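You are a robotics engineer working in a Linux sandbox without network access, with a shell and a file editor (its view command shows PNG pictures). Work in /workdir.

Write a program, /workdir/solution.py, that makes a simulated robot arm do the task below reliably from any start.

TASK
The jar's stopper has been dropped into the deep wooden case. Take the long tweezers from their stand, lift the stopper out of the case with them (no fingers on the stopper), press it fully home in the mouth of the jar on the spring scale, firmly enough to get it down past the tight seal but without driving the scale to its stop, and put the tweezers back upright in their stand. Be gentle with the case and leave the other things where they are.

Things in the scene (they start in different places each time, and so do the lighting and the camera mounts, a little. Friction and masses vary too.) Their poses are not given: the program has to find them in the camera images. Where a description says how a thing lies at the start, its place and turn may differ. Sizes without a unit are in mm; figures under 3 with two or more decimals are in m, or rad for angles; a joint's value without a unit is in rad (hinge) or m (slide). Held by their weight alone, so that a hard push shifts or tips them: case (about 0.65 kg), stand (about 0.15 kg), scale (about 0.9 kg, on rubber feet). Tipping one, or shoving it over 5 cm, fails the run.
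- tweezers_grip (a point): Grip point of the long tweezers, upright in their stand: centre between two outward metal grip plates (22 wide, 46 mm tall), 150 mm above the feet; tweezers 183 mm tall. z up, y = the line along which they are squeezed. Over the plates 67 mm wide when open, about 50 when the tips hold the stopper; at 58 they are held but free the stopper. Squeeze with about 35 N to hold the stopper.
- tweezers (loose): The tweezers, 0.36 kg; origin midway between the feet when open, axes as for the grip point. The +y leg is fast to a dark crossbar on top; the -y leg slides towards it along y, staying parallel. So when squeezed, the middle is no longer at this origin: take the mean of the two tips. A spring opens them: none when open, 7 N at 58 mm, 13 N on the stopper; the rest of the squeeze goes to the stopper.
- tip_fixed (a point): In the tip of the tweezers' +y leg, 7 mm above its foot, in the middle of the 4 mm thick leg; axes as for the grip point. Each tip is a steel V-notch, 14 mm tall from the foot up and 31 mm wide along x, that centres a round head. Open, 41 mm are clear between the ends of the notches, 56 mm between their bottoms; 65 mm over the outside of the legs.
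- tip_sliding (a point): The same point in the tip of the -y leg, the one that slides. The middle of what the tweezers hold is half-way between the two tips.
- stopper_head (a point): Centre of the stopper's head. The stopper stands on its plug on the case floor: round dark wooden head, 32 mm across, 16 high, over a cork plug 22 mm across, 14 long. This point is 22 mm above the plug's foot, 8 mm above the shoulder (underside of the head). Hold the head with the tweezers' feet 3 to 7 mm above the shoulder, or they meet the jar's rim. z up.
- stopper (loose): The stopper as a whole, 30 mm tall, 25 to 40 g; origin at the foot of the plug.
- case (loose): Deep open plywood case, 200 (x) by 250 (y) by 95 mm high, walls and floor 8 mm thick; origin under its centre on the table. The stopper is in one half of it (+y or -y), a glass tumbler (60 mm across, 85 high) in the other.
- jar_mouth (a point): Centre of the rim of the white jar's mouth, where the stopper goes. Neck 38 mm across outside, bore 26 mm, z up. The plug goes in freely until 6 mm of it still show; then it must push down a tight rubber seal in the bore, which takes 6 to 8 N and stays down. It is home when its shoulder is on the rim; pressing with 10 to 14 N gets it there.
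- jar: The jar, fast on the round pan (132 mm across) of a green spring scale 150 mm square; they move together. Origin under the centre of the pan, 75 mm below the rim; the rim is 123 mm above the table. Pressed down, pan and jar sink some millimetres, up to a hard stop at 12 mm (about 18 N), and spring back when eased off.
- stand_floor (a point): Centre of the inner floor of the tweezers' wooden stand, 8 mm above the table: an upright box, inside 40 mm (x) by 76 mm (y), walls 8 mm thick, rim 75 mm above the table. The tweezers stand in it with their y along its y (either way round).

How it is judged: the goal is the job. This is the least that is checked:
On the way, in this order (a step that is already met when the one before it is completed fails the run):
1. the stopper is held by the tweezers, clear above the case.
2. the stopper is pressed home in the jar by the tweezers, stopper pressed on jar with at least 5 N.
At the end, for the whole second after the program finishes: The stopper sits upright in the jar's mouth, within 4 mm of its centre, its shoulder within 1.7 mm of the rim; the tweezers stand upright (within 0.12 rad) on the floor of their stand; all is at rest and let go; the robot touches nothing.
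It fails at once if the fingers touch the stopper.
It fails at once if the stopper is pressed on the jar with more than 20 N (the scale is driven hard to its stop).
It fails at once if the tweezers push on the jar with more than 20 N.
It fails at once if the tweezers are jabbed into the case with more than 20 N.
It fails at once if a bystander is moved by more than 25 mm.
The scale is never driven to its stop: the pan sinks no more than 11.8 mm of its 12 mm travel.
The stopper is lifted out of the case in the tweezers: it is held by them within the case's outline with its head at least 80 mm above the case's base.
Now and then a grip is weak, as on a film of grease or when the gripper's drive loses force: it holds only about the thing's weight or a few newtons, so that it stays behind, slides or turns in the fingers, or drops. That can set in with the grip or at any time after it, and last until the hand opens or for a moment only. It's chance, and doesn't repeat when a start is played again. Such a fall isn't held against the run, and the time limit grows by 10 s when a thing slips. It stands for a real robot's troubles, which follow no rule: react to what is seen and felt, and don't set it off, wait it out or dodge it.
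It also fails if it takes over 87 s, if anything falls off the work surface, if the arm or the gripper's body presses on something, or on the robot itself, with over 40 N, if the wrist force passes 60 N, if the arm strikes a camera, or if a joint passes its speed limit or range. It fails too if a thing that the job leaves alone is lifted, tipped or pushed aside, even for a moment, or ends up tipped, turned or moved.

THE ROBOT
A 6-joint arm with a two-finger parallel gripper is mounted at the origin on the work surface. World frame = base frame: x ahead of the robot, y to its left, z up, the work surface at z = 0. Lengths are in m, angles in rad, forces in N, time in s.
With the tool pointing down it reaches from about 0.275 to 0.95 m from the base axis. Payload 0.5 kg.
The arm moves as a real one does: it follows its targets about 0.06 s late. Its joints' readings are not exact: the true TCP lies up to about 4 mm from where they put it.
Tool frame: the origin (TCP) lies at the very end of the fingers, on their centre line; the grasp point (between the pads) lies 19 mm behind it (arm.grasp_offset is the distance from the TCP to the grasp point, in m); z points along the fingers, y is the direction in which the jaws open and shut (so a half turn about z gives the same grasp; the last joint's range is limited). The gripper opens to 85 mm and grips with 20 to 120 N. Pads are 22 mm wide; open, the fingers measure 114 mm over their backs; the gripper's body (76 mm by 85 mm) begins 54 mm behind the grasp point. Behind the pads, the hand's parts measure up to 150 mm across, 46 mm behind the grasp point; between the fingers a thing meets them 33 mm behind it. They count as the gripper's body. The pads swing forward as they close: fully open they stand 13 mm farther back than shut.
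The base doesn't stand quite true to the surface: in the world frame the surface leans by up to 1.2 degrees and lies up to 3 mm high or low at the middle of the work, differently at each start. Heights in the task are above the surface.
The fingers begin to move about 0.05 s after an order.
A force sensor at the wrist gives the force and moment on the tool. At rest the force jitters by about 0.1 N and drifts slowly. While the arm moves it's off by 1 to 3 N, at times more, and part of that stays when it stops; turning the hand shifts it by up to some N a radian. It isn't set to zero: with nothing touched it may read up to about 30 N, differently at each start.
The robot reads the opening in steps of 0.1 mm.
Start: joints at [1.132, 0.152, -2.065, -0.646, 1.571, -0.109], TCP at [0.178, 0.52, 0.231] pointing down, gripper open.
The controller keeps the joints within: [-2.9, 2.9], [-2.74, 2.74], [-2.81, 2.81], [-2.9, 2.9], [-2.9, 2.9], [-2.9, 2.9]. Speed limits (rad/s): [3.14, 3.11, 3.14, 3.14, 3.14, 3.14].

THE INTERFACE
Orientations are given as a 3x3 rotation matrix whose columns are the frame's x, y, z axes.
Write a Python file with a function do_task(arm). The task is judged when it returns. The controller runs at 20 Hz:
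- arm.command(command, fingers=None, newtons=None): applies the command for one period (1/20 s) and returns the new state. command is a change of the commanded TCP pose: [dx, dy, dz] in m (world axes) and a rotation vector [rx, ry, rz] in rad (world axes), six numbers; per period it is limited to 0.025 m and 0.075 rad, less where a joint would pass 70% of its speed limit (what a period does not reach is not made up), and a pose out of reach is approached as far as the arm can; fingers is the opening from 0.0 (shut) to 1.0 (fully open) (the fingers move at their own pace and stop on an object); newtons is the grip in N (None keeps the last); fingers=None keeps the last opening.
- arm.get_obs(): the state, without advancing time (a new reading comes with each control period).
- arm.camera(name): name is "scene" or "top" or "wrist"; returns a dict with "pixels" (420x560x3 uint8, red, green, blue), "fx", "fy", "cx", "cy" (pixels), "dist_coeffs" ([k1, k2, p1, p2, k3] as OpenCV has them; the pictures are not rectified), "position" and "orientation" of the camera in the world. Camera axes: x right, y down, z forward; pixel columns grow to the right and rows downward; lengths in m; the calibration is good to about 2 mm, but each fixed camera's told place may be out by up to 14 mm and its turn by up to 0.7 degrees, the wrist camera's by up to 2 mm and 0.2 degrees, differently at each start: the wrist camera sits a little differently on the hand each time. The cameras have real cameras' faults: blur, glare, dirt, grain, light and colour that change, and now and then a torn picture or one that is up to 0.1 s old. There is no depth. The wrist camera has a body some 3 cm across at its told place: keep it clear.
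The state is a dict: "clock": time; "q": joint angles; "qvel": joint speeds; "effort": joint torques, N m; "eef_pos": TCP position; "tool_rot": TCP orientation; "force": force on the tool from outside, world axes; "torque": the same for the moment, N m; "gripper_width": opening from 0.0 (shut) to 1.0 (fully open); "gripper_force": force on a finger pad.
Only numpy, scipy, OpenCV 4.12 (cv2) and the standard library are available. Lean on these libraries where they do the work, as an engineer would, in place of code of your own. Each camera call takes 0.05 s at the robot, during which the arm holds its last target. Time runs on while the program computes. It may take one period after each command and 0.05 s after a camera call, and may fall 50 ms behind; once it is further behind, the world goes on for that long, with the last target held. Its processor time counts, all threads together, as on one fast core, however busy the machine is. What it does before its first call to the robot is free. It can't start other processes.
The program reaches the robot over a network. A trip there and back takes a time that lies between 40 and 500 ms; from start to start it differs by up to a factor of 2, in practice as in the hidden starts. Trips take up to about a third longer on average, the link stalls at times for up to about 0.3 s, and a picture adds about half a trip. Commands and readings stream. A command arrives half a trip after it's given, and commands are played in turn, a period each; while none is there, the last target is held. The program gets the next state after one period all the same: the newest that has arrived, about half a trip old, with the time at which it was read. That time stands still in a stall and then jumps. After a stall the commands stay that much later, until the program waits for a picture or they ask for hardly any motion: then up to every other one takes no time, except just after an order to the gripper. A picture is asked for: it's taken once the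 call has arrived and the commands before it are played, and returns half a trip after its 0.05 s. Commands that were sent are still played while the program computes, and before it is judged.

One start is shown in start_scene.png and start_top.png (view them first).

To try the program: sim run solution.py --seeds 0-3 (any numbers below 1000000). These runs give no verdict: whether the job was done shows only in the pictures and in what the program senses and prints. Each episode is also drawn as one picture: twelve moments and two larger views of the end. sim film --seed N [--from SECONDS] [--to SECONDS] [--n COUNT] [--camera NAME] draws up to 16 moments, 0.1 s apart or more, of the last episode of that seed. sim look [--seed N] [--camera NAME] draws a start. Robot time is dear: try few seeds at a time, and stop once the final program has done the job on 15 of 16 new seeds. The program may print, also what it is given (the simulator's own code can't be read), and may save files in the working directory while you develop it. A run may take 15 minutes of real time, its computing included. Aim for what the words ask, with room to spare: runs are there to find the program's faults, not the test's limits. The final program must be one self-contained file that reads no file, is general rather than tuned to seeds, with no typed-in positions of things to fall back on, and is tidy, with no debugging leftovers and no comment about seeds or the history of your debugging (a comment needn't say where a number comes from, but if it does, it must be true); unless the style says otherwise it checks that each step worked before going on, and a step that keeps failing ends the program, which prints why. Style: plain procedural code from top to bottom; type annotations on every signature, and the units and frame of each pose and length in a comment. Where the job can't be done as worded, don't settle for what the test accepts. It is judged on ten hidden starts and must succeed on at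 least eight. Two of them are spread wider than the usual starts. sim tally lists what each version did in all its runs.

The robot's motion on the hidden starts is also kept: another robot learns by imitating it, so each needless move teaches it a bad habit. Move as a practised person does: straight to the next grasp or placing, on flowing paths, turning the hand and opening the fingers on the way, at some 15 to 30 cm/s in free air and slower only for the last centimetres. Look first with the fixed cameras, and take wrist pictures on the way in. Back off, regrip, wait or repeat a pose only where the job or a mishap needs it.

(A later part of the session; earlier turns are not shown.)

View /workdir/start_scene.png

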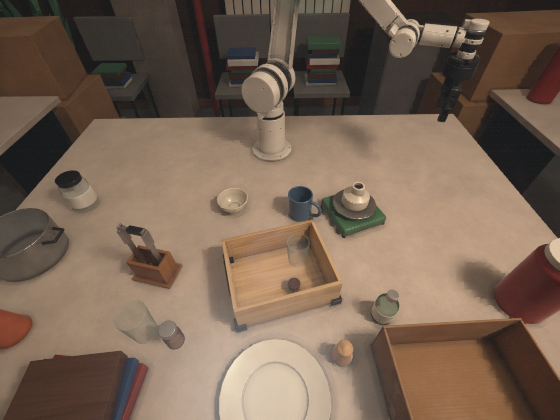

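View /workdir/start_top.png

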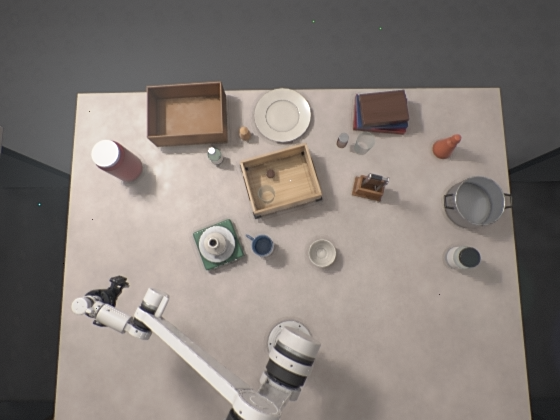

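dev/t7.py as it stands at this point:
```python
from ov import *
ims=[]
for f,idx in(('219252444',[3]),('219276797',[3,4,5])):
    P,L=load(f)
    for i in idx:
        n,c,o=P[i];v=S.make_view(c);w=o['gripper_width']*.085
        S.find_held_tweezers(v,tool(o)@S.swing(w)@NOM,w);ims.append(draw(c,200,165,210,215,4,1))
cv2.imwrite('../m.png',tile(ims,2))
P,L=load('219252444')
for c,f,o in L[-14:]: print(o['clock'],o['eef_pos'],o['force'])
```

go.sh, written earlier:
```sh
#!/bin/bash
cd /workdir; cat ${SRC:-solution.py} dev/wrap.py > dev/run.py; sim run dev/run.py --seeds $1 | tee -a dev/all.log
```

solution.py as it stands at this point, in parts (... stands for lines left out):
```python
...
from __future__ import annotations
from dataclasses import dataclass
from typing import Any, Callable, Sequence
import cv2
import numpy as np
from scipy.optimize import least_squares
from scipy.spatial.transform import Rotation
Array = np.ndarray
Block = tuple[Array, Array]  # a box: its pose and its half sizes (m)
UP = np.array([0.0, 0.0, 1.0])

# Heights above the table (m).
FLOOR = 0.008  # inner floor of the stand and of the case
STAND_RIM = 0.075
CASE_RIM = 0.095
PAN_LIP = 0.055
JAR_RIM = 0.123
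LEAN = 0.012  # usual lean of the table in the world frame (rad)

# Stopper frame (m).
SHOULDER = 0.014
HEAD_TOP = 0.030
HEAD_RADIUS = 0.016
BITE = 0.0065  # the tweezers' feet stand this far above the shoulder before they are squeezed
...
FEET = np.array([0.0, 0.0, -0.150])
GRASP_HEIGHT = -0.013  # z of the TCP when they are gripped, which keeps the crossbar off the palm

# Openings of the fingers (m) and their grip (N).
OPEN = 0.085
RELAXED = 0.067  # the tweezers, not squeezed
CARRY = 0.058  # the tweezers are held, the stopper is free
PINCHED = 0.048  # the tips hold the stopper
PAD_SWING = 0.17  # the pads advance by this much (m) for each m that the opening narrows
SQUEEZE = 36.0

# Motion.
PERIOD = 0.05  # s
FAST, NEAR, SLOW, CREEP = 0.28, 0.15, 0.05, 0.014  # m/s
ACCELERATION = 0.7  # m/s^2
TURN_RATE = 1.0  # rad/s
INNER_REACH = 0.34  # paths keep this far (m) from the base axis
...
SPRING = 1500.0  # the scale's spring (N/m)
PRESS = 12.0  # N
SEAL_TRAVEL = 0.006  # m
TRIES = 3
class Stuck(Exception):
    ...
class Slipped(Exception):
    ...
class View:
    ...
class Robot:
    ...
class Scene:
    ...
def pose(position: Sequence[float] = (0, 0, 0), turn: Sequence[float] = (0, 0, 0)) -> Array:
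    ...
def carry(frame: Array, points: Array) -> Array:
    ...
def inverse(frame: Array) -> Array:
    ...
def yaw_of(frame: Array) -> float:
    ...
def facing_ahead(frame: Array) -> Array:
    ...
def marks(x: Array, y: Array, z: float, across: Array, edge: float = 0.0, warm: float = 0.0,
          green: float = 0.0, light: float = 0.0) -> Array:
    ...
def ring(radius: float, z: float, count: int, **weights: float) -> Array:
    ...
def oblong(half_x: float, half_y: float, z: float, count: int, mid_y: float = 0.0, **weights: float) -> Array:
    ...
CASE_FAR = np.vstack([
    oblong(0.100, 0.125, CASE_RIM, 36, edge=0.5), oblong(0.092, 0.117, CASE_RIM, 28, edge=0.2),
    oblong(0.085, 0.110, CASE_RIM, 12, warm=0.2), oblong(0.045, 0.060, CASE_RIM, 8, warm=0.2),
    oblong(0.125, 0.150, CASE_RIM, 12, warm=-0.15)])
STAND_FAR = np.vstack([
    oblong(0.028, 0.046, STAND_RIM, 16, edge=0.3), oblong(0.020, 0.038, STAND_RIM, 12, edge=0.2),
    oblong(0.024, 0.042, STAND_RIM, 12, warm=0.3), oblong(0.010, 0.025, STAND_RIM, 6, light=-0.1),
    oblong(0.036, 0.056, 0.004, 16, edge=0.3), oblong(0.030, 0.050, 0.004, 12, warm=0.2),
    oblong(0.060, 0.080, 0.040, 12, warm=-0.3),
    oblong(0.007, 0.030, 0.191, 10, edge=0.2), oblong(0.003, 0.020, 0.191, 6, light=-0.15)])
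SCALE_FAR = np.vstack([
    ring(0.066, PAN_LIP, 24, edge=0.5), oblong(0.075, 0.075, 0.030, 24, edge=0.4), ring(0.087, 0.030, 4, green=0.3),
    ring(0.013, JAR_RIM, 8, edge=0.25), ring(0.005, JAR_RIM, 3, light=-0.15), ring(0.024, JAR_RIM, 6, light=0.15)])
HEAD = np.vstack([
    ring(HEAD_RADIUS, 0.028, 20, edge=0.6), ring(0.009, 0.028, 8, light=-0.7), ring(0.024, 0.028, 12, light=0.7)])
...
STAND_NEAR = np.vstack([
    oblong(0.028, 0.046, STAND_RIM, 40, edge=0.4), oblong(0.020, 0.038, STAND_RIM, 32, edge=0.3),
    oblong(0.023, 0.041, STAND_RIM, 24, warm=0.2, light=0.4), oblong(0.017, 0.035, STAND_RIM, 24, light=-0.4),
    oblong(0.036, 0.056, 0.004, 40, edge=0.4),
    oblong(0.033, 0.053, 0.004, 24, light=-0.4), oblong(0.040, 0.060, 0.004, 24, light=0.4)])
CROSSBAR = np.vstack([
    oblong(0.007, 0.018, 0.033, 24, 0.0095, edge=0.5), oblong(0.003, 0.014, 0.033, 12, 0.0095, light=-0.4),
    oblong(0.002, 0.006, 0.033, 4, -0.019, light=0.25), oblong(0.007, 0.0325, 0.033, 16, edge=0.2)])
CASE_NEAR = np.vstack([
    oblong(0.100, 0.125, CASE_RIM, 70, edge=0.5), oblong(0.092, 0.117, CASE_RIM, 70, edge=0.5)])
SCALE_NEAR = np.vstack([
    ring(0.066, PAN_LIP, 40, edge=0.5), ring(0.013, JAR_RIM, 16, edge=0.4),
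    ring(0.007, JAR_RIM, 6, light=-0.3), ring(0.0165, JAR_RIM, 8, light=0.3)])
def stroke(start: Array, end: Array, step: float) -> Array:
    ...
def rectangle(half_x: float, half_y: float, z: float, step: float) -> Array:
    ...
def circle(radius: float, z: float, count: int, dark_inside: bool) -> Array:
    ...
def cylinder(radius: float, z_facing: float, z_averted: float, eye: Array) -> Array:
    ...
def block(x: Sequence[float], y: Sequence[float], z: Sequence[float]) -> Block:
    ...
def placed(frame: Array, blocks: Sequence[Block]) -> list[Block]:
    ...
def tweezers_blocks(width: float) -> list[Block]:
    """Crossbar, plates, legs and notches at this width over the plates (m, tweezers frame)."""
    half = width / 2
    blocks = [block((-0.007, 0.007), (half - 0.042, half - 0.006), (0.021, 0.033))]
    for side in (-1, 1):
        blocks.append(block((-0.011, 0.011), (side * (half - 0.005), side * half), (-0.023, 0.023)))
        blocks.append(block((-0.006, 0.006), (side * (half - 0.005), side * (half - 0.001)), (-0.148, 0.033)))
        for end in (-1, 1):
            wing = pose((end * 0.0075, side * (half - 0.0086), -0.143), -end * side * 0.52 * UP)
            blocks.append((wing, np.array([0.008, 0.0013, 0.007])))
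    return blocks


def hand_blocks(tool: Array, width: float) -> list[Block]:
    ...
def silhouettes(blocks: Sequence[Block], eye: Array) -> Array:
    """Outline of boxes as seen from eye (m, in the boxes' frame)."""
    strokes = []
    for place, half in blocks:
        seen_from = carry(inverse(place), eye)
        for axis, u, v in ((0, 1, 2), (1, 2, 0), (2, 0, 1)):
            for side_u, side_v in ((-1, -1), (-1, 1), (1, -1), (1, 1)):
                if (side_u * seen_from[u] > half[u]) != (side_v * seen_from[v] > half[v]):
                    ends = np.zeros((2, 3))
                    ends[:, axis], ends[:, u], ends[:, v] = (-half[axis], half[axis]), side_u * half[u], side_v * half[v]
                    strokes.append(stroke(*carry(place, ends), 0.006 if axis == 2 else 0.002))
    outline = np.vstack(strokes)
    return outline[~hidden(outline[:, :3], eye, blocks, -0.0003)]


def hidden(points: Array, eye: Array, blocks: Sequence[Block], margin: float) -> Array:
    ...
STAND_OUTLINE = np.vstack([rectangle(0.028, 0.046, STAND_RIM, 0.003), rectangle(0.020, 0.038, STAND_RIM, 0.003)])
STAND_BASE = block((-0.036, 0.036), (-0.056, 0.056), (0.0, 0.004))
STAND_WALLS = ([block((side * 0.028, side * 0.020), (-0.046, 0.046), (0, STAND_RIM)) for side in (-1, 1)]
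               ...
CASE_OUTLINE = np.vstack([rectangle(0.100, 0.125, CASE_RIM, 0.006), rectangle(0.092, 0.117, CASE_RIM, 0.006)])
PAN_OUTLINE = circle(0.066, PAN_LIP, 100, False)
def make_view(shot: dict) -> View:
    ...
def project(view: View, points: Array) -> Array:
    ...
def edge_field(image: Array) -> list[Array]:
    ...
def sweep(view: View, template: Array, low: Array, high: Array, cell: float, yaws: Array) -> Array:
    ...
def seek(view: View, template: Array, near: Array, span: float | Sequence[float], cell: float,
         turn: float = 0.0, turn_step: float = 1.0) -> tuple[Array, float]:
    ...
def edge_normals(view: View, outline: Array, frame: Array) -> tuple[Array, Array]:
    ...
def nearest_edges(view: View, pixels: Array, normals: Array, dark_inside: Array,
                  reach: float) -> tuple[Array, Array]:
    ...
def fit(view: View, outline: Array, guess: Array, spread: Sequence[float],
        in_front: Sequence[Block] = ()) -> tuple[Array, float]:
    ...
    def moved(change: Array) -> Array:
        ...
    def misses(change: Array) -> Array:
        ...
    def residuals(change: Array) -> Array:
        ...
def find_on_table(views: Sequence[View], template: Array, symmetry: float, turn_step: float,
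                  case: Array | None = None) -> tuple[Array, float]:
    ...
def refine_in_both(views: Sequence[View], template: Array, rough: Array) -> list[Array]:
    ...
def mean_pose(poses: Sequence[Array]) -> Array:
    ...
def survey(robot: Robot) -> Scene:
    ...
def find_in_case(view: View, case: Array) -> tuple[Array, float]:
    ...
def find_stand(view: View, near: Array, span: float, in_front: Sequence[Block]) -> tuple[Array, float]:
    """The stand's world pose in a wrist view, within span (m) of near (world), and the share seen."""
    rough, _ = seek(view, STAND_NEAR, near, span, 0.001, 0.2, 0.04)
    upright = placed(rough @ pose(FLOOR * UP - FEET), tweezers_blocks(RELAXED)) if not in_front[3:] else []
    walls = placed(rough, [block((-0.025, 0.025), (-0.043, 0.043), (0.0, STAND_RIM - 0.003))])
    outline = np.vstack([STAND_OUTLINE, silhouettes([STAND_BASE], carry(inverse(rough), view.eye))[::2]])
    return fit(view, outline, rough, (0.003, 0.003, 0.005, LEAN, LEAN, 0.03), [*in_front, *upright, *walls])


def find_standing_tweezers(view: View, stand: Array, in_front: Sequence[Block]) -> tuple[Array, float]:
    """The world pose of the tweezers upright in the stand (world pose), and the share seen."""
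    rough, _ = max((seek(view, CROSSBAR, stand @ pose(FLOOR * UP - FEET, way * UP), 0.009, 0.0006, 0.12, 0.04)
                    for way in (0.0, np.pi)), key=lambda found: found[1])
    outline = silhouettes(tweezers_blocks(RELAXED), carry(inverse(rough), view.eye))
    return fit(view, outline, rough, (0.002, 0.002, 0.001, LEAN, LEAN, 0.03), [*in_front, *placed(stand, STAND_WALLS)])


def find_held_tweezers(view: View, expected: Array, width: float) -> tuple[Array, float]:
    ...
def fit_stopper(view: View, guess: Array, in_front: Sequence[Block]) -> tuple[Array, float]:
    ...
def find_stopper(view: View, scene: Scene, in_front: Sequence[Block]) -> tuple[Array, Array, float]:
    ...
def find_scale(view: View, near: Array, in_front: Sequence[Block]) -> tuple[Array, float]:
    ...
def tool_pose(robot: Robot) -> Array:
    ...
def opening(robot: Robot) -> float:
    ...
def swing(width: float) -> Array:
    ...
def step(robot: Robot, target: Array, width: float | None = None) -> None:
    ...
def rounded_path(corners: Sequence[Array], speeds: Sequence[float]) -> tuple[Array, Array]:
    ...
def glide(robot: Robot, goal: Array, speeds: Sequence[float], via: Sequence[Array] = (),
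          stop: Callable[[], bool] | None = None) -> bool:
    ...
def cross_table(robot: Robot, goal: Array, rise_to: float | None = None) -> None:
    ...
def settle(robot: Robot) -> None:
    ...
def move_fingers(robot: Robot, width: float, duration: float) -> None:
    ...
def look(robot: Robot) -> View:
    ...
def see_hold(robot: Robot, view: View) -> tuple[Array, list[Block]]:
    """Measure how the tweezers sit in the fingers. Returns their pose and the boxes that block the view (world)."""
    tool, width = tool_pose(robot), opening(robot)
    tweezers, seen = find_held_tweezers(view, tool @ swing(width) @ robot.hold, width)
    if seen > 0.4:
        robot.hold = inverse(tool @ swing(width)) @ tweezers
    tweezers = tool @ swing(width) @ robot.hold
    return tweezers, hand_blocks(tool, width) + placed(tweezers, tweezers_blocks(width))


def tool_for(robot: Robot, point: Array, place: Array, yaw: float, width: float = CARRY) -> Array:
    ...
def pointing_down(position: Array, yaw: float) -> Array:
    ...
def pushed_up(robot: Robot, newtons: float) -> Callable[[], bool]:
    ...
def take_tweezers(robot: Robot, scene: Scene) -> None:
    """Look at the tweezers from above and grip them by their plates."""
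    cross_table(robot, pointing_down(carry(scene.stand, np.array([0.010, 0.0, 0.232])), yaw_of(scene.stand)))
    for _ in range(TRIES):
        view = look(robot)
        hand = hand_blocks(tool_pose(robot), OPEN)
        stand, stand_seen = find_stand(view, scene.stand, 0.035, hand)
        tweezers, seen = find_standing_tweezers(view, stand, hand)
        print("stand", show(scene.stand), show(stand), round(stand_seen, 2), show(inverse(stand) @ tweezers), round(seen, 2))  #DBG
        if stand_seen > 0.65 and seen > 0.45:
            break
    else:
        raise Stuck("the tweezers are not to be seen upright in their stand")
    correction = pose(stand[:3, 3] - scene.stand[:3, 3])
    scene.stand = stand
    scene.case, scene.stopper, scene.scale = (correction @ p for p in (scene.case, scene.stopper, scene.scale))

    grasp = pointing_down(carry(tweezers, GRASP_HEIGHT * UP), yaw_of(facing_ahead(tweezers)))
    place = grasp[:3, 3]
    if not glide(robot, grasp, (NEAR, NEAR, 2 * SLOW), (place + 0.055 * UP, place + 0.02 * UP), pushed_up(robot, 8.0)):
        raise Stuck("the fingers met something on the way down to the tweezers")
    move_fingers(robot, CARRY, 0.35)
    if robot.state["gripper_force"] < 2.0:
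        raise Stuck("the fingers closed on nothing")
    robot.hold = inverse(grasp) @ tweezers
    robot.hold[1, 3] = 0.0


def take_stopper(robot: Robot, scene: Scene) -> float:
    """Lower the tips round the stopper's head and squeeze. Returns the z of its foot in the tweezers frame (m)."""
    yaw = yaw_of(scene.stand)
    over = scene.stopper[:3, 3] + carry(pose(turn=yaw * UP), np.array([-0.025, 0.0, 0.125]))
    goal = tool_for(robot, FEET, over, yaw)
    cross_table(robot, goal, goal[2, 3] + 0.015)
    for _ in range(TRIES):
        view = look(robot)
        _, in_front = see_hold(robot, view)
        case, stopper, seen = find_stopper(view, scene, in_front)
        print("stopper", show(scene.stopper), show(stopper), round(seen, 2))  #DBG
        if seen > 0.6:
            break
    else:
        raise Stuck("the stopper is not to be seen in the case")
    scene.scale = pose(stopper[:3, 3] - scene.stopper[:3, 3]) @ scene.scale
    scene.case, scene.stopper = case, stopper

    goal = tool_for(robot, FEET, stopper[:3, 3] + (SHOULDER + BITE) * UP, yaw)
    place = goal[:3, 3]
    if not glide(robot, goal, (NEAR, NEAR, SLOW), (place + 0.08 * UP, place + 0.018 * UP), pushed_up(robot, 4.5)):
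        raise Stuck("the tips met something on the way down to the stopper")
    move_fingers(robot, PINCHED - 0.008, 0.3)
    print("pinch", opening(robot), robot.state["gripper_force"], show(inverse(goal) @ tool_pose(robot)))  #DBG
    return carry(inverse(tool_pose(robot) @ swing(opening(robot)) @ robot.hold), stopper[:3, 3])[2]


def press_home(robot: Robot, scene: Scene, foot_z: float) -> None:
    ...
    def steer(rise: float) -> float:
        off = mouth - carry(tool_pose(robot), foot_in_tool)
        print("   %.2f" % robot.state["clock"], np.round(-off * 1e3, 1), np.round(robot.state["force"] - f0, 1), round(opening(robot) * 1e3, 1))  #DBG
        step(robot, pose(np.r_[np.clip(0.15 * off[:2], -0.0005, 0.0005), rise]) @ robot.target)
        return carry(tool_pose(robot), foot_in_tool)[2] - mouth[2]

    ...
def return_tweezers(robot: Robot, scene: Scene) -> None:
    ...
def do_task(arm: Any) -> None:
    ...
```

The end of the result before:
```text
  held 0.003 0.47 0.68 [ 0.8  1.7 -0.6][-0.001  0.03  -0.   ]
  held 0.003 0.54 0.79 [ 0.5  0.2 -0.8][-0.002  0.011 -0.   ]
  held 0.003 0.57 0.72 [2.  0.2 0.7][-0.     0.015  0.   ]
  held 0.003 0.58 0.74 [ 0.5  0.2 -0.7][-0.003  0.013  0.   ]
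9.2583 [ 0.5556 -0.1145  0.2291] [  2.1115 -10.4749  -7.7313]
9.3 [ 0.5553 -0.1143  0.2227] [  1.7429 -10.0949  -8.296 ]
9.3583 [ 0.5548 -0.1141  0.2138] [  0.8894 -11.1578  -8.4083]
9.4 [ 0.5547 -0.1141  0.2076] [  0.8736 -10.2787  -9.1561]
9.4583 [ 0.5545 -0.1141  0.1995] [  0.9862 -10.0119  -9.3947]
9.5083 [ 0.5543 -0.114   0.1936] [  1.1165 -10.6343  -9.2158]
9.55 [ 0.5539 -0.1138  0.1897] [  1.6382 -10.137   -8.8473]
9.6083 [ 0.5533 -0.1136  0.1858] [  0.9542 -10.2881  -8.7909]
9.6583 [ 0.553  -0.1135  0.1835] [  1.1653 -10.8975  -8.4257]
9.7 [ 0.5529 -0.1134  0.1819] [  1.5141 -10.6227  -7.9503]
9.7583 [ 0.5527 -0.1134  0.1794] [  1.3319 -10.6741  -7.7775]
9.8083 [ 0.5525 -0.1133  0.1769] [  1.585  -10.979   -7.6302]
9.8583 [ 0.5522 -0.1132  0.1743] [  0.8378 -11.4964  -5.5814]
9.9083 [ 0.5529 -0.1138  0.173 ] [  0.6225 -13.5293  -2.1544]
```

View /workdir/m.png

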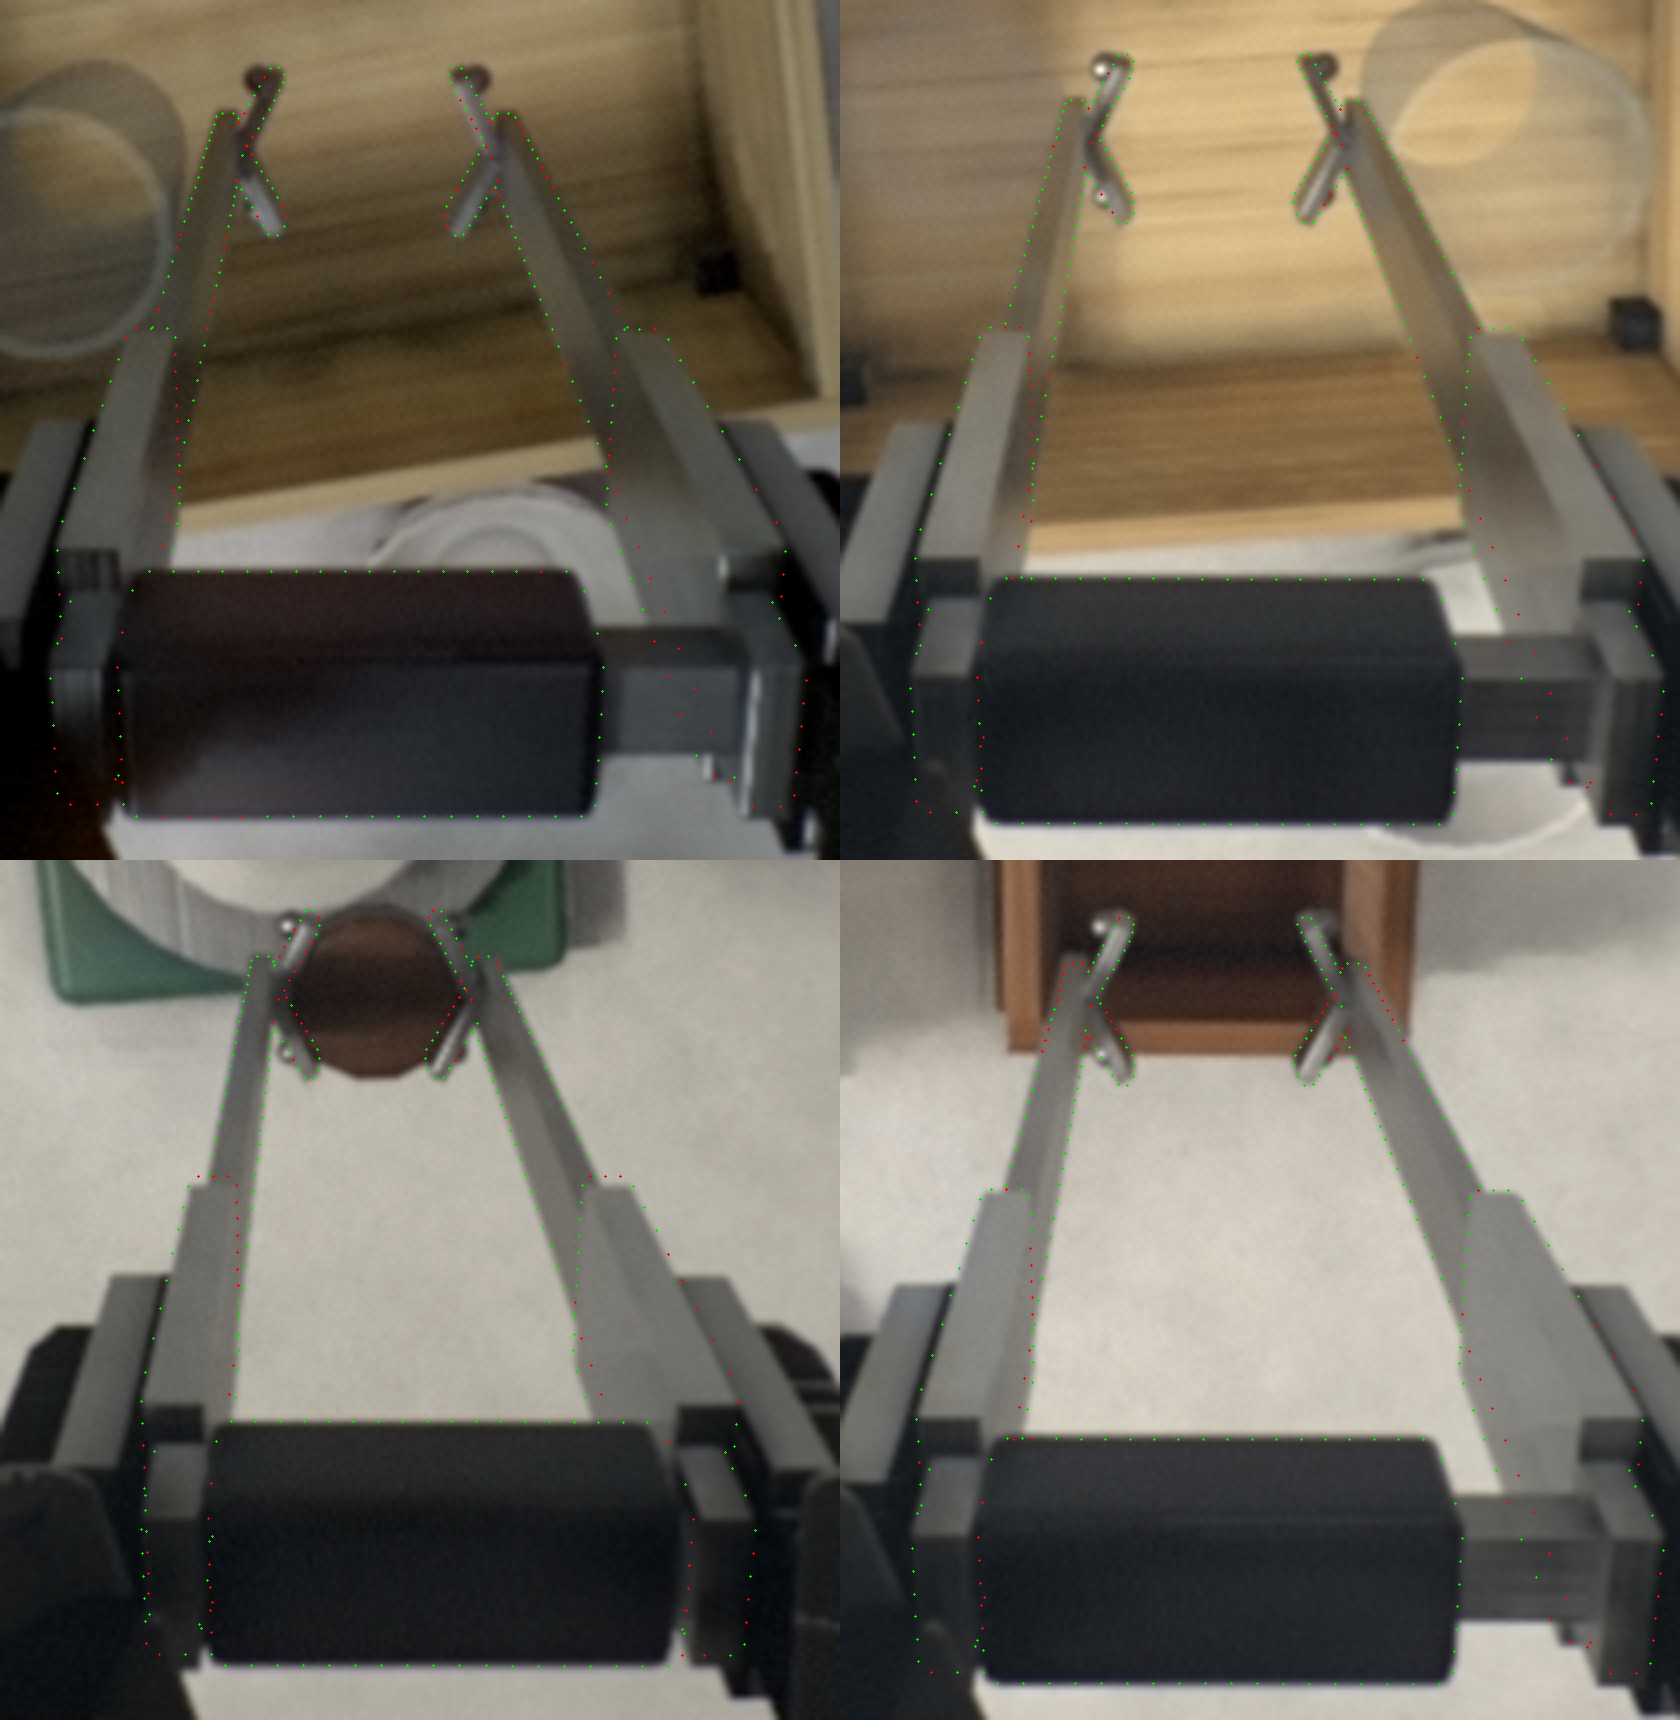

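```bash
cd /workdir; python3 - <<'E'
s=open('solution.py').read()
def rep(a,b):
    global s
    assert s.count(a)==1,(s.count(a),a)
    s=s.replace(a,b)
rep('''    blocks = [block((-0.007, 0.007), (half - 0.042, half - 0.006), (0.021, 0.033))]
''','''    blocks = [block((-0.007, 0.007), (half - 0.042, half - 0.006), (0.021, 0.033)),
              block((-0.0035, 0.0035), (0.005 - half, half - 0.040), (0.0235, 0.030))]
''')
rep("Crossbar, plates, legs","Crossbar, rod, plates, legs")
rep('''                    strokes.append(stroke(*carry(place, ends), 0.006 if axis == 2 else 0.002))
''','''                    spacing = np.linalg.norm(seen_from) * (0.035 if axis == 2 else 0.010)
                    strokes.append(stroke(*carry(place, ends), spacing))
''')
rep("silhouettes([STAND_BASE], carry(inverse(rough), view.eye))[::2]","silhouettes([STAND_BASE], carry(inverse(rough), view.eye))")
rep('''    rough, _ = max((seek(view, CROSSBAR, stand @ pose(FLOOR * UP - FEET, way * UP), 0.009, 0.0006, 0.12, 0.04)
                    for way in (0.0, np.pi)), key=lambda found: found[1])
    outline = silhouettes(tweezers_blocks(RELAXED), carry(inverse(rough), view.eye))
    return fit(view, outline, rough, (0.002, 0.002, 0.001, LEAN, LEAN, 0.03), [*in_front, *placed(stand, STAND_WALLS)])
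''','''    fits = []
    for way_round in (0.0, np.pi):
        rough, _ = seek(view, CROSSBAR, stand @ pose(FLOOR * UP - FEET, way_round * UP), 0.008, 0.0007, 0.12, 0.04)
        outline = silhouettes(tweezers_blocks(RELAXED), carry(inverse(rough), view.eye))
        fits.append(fit(view, outline, rough, (0.002, 0.002, 0.001, LEAN, LEAN, 0.03),
                        [*in_front, *placed(stand, STAND_WALLS)]))
    print("  ways", [round(f[1], 2) for f in fits])  #DBG
    return max(fits, key=lambda found: found[1])
''')
rep("    tweezers, seen = find_held_tweezers(view, tool @ swing(width) @ robot.hold, width)\n","    plates = width + PAD_GIVE * robot.state[\"gripper_force\"]\n    tweezers, seen = find_held_tweezers(view, tool @ swing(width) @ robot.hold, plates)\n")
rep("SQUEEZE = 36.0\n","PAD_GIVE = 3.3e-5  # the pads give by this much (m) for each N\nSQUEEZE = 36.0\n")
rep("    robot.hold = inverse(grasp) @ tweezers\n","    robot.hold = inverse(tool_pose(robot)) @ tweezers\n")
rep("PAN_LIP = 0.055","PAN_LIP = 0.052")
open('solution.py','w').write(s)
rep('''    move_fingers(robot, PINCHED - 0.008, 0.3)
''','''    settle(robot); f0 = robot.state["force"][2]; tr = []
    for _ in range(70):
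        step(robot, pose(-(0.001 if _ < 12 else 0.0004) * UP) @ robot.target)
        tr.append((carry(tool_pose(robot) @ robot.hold, FEET)[2] - stopper[2, 3], robot.state["force"][2] - f0))
        if tr[-1][1] > 1.5: break
    print("TOUCH", np.array(tr[-3:]).ravel() * [1e3, 1, 1e3, 1, 1e3, 1])
    glide(robot, goal, (SLOW,)); settle(robot); settle(robot)
    move_fingers(robot, PINCHED - 0.008, 0.3)
''')
rep('''        print("   %.2f"''','''        0 and print("   %.2f"''')
open('dev/touch.py','w').write(s)
E
cd dev; sed -i "s/@NOM,w)/@NOM,w+3.3e-5*o['gripper_force'])/; /^P,L=load/,\$d" t7.py; python3 t7.py; cd ..; SRC=dev/touch.py dev/go.sh 0-5
```

```text
  held 0.003 0.51 0.68 [ 0.9  1.6 -0.5][ 0.     0.03  -0.001]
  held 0.003 0.58 0.78 [ 0.3  0.1 -1. ][-0.002  0.011 -0.   ]
  held 0.003 0.65 0.73 [ 0.4 -0.1 -1.1][-0.001  0.019 -0.   ]
  held 0.003 0.62 0.73 [ 0.6  0.1 -0.6][-0.002  0.016 -0.001]
seed 0: ran (29.02 s, 0.82 s of it while the program computed)
  peaks (forces smoothed over 0.04 s; joint_speed as a share of its limit): {'wrist_N': 12.37, 'joint_speed': 0.26}
  printed:
    survey 0.7307345867156982 1.074113368988037 1.0253483057022095 0.908212423324585
      ways [0.84, 0.4]
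    stand [ 398.  -388.5    0. ][0.    0.    0.164] [ 401.1 -386.3    1. ][-0.002 -0.011  0.189] 0.98 [  1.5  -1.3 157.9][ 0.009  0.018 -0.008] 0.84
      held 0.003 0.56 0.84 [ 1.3 -0.1 -0.2][-0.007  0.003  0.   ]
      case 1.01 0.47 0.62 [492.4 -32.9   3.4][ 0.001  0.003 -0.026]
    stopper [535.4 -93.7   9. ][ 0.     0.    -0.045] [535.8 -96.9  11.2][-0.     0.    -0.045] 0.98
    TOUCH [1.2972 0.4549 0.928  1.4255 0.7901 3.225 ]
    pinch 0.04765573770491803 37.57932901382446 [ 0.2 -0.4 -1. ][-0.001  0.002  0.   ]
      held 0.003 0.6 0.74 [-0.2 -0.4 -0.2][ 0.     0.003 -0.001]
      scale 1.05 1.0 0.96 [436.  253.1   4.7][ 0.    -0.     1.182] [435.5 252.4   4.7][ 0.    -0.     1.182]
    jar [433.9 256.5   3.2][0.    0.    1.182] 0.96 [   1.1    0.4 -169.7][0. 0. 0.] 0.62
    press: first contact -0.00541160384090046 home -0.011947414624854165
      held 0.003 0.62 0.76 [0.5 0.3 0.5][-0.002 -0.002 -0.   ]
    stand again [ 400.9 -386.4    0.8][ 0.001 -0.012  0.188] 0.95
    placed at [ 0.0006 -0.0002  0.0004]
      ways [0.72, 0.33]
    end [ 401.  -386.2    1.1][-0.001 -0.01   0.189] 0.94 [  2.9  -2.5 157.7][ 0.007  0.018 -0.011] 0.72
    LOG /workdir/dev/data/r_219411661.pkl clock 27.4583
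seed 1: ran (28.17 s, 0.65 s of it while the program computed)
  peaks (forces smoothed over 0.04 s; joint_speed as a share of its limit): {'wrist_N': 9.77, 'joint_speed': 0.26}
  printed:
    survey 0.7837631702423096 1.0410332679748535 1.112601637840271 0.915729284286499
      ways [0.73, 0.45]
    stand [ 413.5 -322.5    0. ][ 0.     0.    -0.045] [ 406.  -334.6    2. ][-0.009 -0.002 -0.067] 0.93 [  2.8   0.3 158.1][ 0.009  0.011 -0.012] 0.73
      held 0.003 0.49 0.67 [1.7 1.7 1.2][-0.003  0.016 -0.001]
      case 1.0 0.61 0.94 [516.1 -82.2   0. ][-0.001  0.006  0.126]
    stopper [ 543.3 -113.5   10. ][0.    0.    0.135] [ 548.5 -112.8    7.9][-0.     0.     0.135] 0.79
    TOUCH [1.9    0.3119 1.5462 1.2919 1.4199 2.931 ]
    pinch 0.04778114754098361 37.601391077041626 [ 0.2 -0.7 -1. ][-0.     0.002 -0.   ]
      held 0.003 0.58 0.64 [-0.2 -0.4 -1.1][ 0.001  0.001 -0.001]
      scale 1.11 1.0 0.98 [504.7 400.   -3. ][-0.     0.     0.015] [505.2 400.5  -2.9][-0.     0.     0.015]
    jar [503.2 391.7  -0.1][0.    0.    0.015] 0.98 [   0.5   -0.3 -169.7][ 0.  0. -0.] 0.5
    press: first contact -0.005277980968187189 home -0.011323633601921877
      held 0.003 0.56 0.75 [0.4 0.3 1.2][-0.001 -0.003  0.   ]
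    stand again [ 404.6 -334.4    2.5][-0.011 -0.001 -0.075] 0.9
    placed at [ 0.0011 -0.      0.0014]
      ways [0.61, 0.36]
    end [ 404.7 -334.6    2.3][-0.009 -0.001 -0.074] 0.95 [  4.3   0.5 158.5][0.01  0.001 0.001] 0.61
    LOG /workdir/dev/data/r_219410928.pkl clock 26.6333
seed 2: ran (28.52 s, 0.61 s of it while the program computed)
  peaks (forces smoothed over 0.04 s; joint_speed as a share of its limit): {'wrist_N': 10.21, 'joint_speed': 0.26}
  printed:
    survey 0.7623095512390137 0.9516050219535828 1.188755989074707 0.7477824091911316
      ways [0.83, 0.43]
    stand [ 360.  -312.5    0. ][ 0.     0.    -0.314] [ 350.  -325.1   -4.6][ 0.001 -0.016 -0.353] 0.99 [  1.9  -0.2 157.8][ 0.     0.022 -0.006] 0.83
      held 0.003 0.56 0.76 [1.5 0.1 0.3][-0.005 -0.001 -0.   ]
      case 0.87 0.61 0.93 [475.7 -94.8  -1.7][-0.002 -0.005 -0.28 ]
    stopper [ 511.3 -100.1    3.4][ 0.     0.    -0.269] [515.8 -94.3   6.4][-0.     0.    -0.269] 0.96
    TOUCH [2.0321 0.4766 1.6247 0.7037 1.3386 2.2679]
    pinch 0.04765573770491803 37.552939653396606 [-0.  -0.8 -1. ][ 0.     0.002 -0.   ]
      held 0.003 0.64 0.72 [ 0.4 -0.2  0.1][-0.     0.001 -0.   ]
      scale 1.07 1.0 1.0 [508.2 345.5   2.1][-0.    -0.     1.279] [507.4 345.    2.1][ 0.    -0.     1.279]
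    jar [504.1 346.7  -1.6][0.    0.    1.279] 1.0 [   1.     0.3 -169.8][-0.  0. -0.] 0.69
    press: first contact -0.004657357548828128 home -0.010534704205615399
      held 0.003 0.62 0.72 [-0.1  0.1  0.1][-0.001 -0.002 -0.001]
    stand again [ 347.9 -324.3   -4.7][ 0.    -0.015 -0.36 ] 0.98
    placed at [ 0.0007 -0.0001  0.0007]
      ways [0.64, 0.33]
    end [ 349.1 -324.4   -5. ][ 0.002 -0.019 -0.359] 0.96 [  2.9  -2.4 158.1][ 0.     0.021 -0.017] 0.64
    LOG /workdir/dev/data/r_219411771.pkl clock 26.9667
seed 3: ran (29.49 s, 0.82 s of it while the program computed)
  peaks (forces smoothed over 0.04 s; joint_speed as a share of its limit): {'wrist_N': 9.47, 'joint_speed': 0.25}
  printed:
    survey 0.831998884677887 1.1334173679351807 1.0842969417572021 0.8092806339263916
      ways [0.81, 0.5]
    stand [ 607.  -333.5    0. ][ 0.     0.    -0.269] [ 605.5 -332.     2.4][-0.006 -0.026 -0.265] 0.93 [  0.8  -0.8 157.5][ 0.009  0.024 -0.008] 0.81
      held 0.003 0.53 0.63 [ 1.6  0.2 -0.4][-0.005 -0.019 -0.001]
      case 0.83 0.45 0.96 [471.3 -99.3  -1.3][-0.002 -0.011  0.078]
    stopper [ 438.6 -169.3   10.4][0.   0.   0.09] [ 435.1 -168.4    6.4][0.   0.   0.09] 0.9
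    TOUCH [0.8398 0.1143 0.439  0.2109 0.0885 1.8922]
    pinch 0.04765573770491803 37.470147013664246 [ 0.1 -0.6 -1.1][-0.001  0.003 -0.   ]
      held 0.003 0.65 0.65 [-0.1  0.  -0.4][-0.002  0.005  0.001]
      scale 1.15 1.0 1.0 [490.3 335.1  -2.4][-0.   -0.    0.03] [488.1 335.1  -2.4][-0.   -0.    0.03]
    jar [486.  330.9  -1.6][0.   0.   0.03] 1.0 [   0.8   -0.1 -169.9][0. 0. 0.] 0.42
      held 0.003 0.65 0.67 [0.4 0.  0.8][-0.     0.001  0.001]
      scale 1.16 1.0 1.0 [490.3 335.1  -2.3][-0.   -0.    0.03] [488.1 335.1  -2.3][-0.   -0.    0.03]
    jar [486.  330.9  -1.6][0.   0.   0.03] 1.0 [   1.2    0.  -169.9][0. 0. 0.] 0.42
      held 0.003 0.64 0.64 [-0.3  0.  -0.6][-0.001 -0.001  0.001]
      scale 1.15 1.0 1.0 [490.3 335.1  -2.4][-0.   -0.    0.03] [488.1 335.   -2.4][-0.   -0.    0.03]
    jar [486.  330.9  -1.6][0.   0.   0.03] 1.0 [   0.7   -0.1 -169.9][ 0.  0. -0.] 0.46
    press: first contact -0.002737778274386906 home -0.011373608041365887
      held 0.003 0.57 0.68 [0.2 0.1 0.5][ 0.002 -0.006 -0.002]
    stand again [ 604.1 -331.8    2.7][-0.006 -0.027 -0.27 ] 0.86
    placed at [ 0.0002 -0.0001 -0.0006]
      ways [0.7, 0.39]
    end [ 604.3 -331.4    2.1][-0.009 -0.028 -0.27 ] 0.95 [  3.1  -4.2 157.5][ 0.012  0.027 -0.006] 0.7
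    LOG /workdir/dev/data/r_219412887.pkl clock 27.925
seed 4: ran (31.86 s, 3.66 s of it while the program computed)
  peaks (forces smoothed over 0.04 s; joint_speed as a share of its limit): {'wrist_N': 11.37, 'joint_speed': 0.26}
  printed:
    survey 0.7612717151641846 1.0241421461105347 1.1942424774169922 0.692057192325592
      ways [0.56, 0.47]
    stand [ 470.5 -367.5    0. ][ 0.     0.    -0.254] [ 482.7 -369.1    4.3][-0.012 -0.008 -0.253] 0.98 [  2.3   0.4 158.9][-0.001  0.012 -0.043] 0.56
      held 0.003 0.51 0.5 [ 2.  -0.1 -0.8][0.    0.017 0.003]
      held 0.007 0.51 0.5 [ 2.  -0.1 -0.8][0.    0.017 0.003]
      case 0.72 0.5 0.98 [562.2 113.8   1.8][-0.002  0.001 -0.061]
    stopper [528.7 165.   12.3][ 0.     0.    -0.075] [528.2 162.    9.8][ 0.     0.    -0.075] 0.83
    TOUCH [1.0993 0.3032 0.7398 1.0463 0.5828 2.7657]
    pinch 0.04790655737704918 37.55250155925751 [ 0.1 -0.5 -1. ][-0.     0.002  0.   ]
      held 0.003 0.63 0.61 [-0.5  0.2 -1.2][-0.003  0.     0.002]
      scale 1.2 1.0 0.96 [482.6 423.6  -1.9][-0.    -0.    -0.045] [482.5 424.1  -1.9][-0.     0.    -0.045]
    jar [481.7 422.4   1.8][ 0.     0.    -0.045] 0.96 [   0.8    0.2 -169.8][-0.  0.  0.] 0.5
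    press: first contact -0.005106562614756255 home -0.011211626347079062
      held 0.003 0.62 0.55 [ 0.2 -0.   0.8][0.001 0.003 0.002]
    stand again [ 481.7 -368.8    4.6][-0.015 -0.008 -0.259] 0.93
    placed at [0.0006 0.0002 0.0001]
      ways [0.61, 0.41]
    end [ 481.7 -368.8    4. ][-0.011 -0.008 -0.26 ] 0.91 [  4.7   2.9 158.5][-0.002  0.015 -0.001] 0.61
    LOG /workdir/dev/data/r_219446606.pkl clock 30.3167
seed 5: ran (26.01 s, 0.74 s of it while the program computed)
  peaks (forces smoothed over 0.04 s; joint_speed as a share of its limit): {'wrist_N': 10.36, 'joint_speed': 0.22}
  printed:
    survey 0.7640622854232788 1.061002254486084 1.1724053621292114 0.919223964214325
      ways [0.58, 0.45]
    stand [350.5 282.5   0. ][ 0.     0.    -0.359] [355.3 286.3   4.3][ 0.007 -0.009 -0.359] 0.91 [  1.   -1.1 158. ][-0.006  0.021 -0.003] 0.58
      held 0.003 0.53 0.73 [ 0.5 -0.1 -0.5][ 0.007 -0.002 -0.   ]
      case 1.07 0.52 0.99 [527.4  80.3   0.4][ 0.009 -0.     0.149]
    stopper [507.6  29.7  12.3][0.    0.    0.135] [504.5  27.4   7.9][0.    0.    0.135] 1.0
    TOUCH [0.7015 0.399  0.3363 1.0576 0.176  2.7409]
    pinch 0.04765573770491803 37.49065339565277 [ 0.1 -0.5 -1.1][-0.     0.003 -0.   ]
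      held 0.003 0.57 0.6 [ 0.  -0.3 -0.2][ 0.003  0.002 -0.   ]
      scale 1.03 1.0 0.9 [ 469.2 -292.1   -9.2][-0.    -0.     1.399] [ 468.8 -292.8   -9.2][ 0.    -0.     1.399]
    jar [ 471.7 -289.5   -0.1][0.    0.    1.399] 0.9 [   1.2   -0.3 -169.9][ 0.  0. -0.] 0.5
    press: first contact -0.0038292740879912373 home -0.010371984063222938
      held 0.003 0.59 0.67 [0.2 0.  0.5][-0.003 -0.001 -0.001]
    stand again [353.2 283.8   4.8][ 0.009 -0.013 -0.351] 0.88
    placed at [0.0007 0.0007 0.0001]
      ways [0.7, 0.42]
    end [352.9 284.5   6.2][ 0.002 -0.003 -0.348] 0.8 [  3.5  -2.4 157.7][ 0.008  0.013 -0.017] 0.7
    LOG /workdir/dev/data/r_219437815.pkl clock 24.4667
seed 0 drawn, picture: /workdir/pics/film_24_0.png
seed 1 drawn, picture: /workdir/pics/film_24_1.png
seed 2 drawn, picture: /workdir/pics/film_24_2.png
seed 3 drawn, picture: /workdir/pics/film_24_3.png
seed 4 drawn, picture: /workdir/pics/film_24_4.png
seed 5 drawn, picture: /workdir/pics/film_24_5.png
6 run
```

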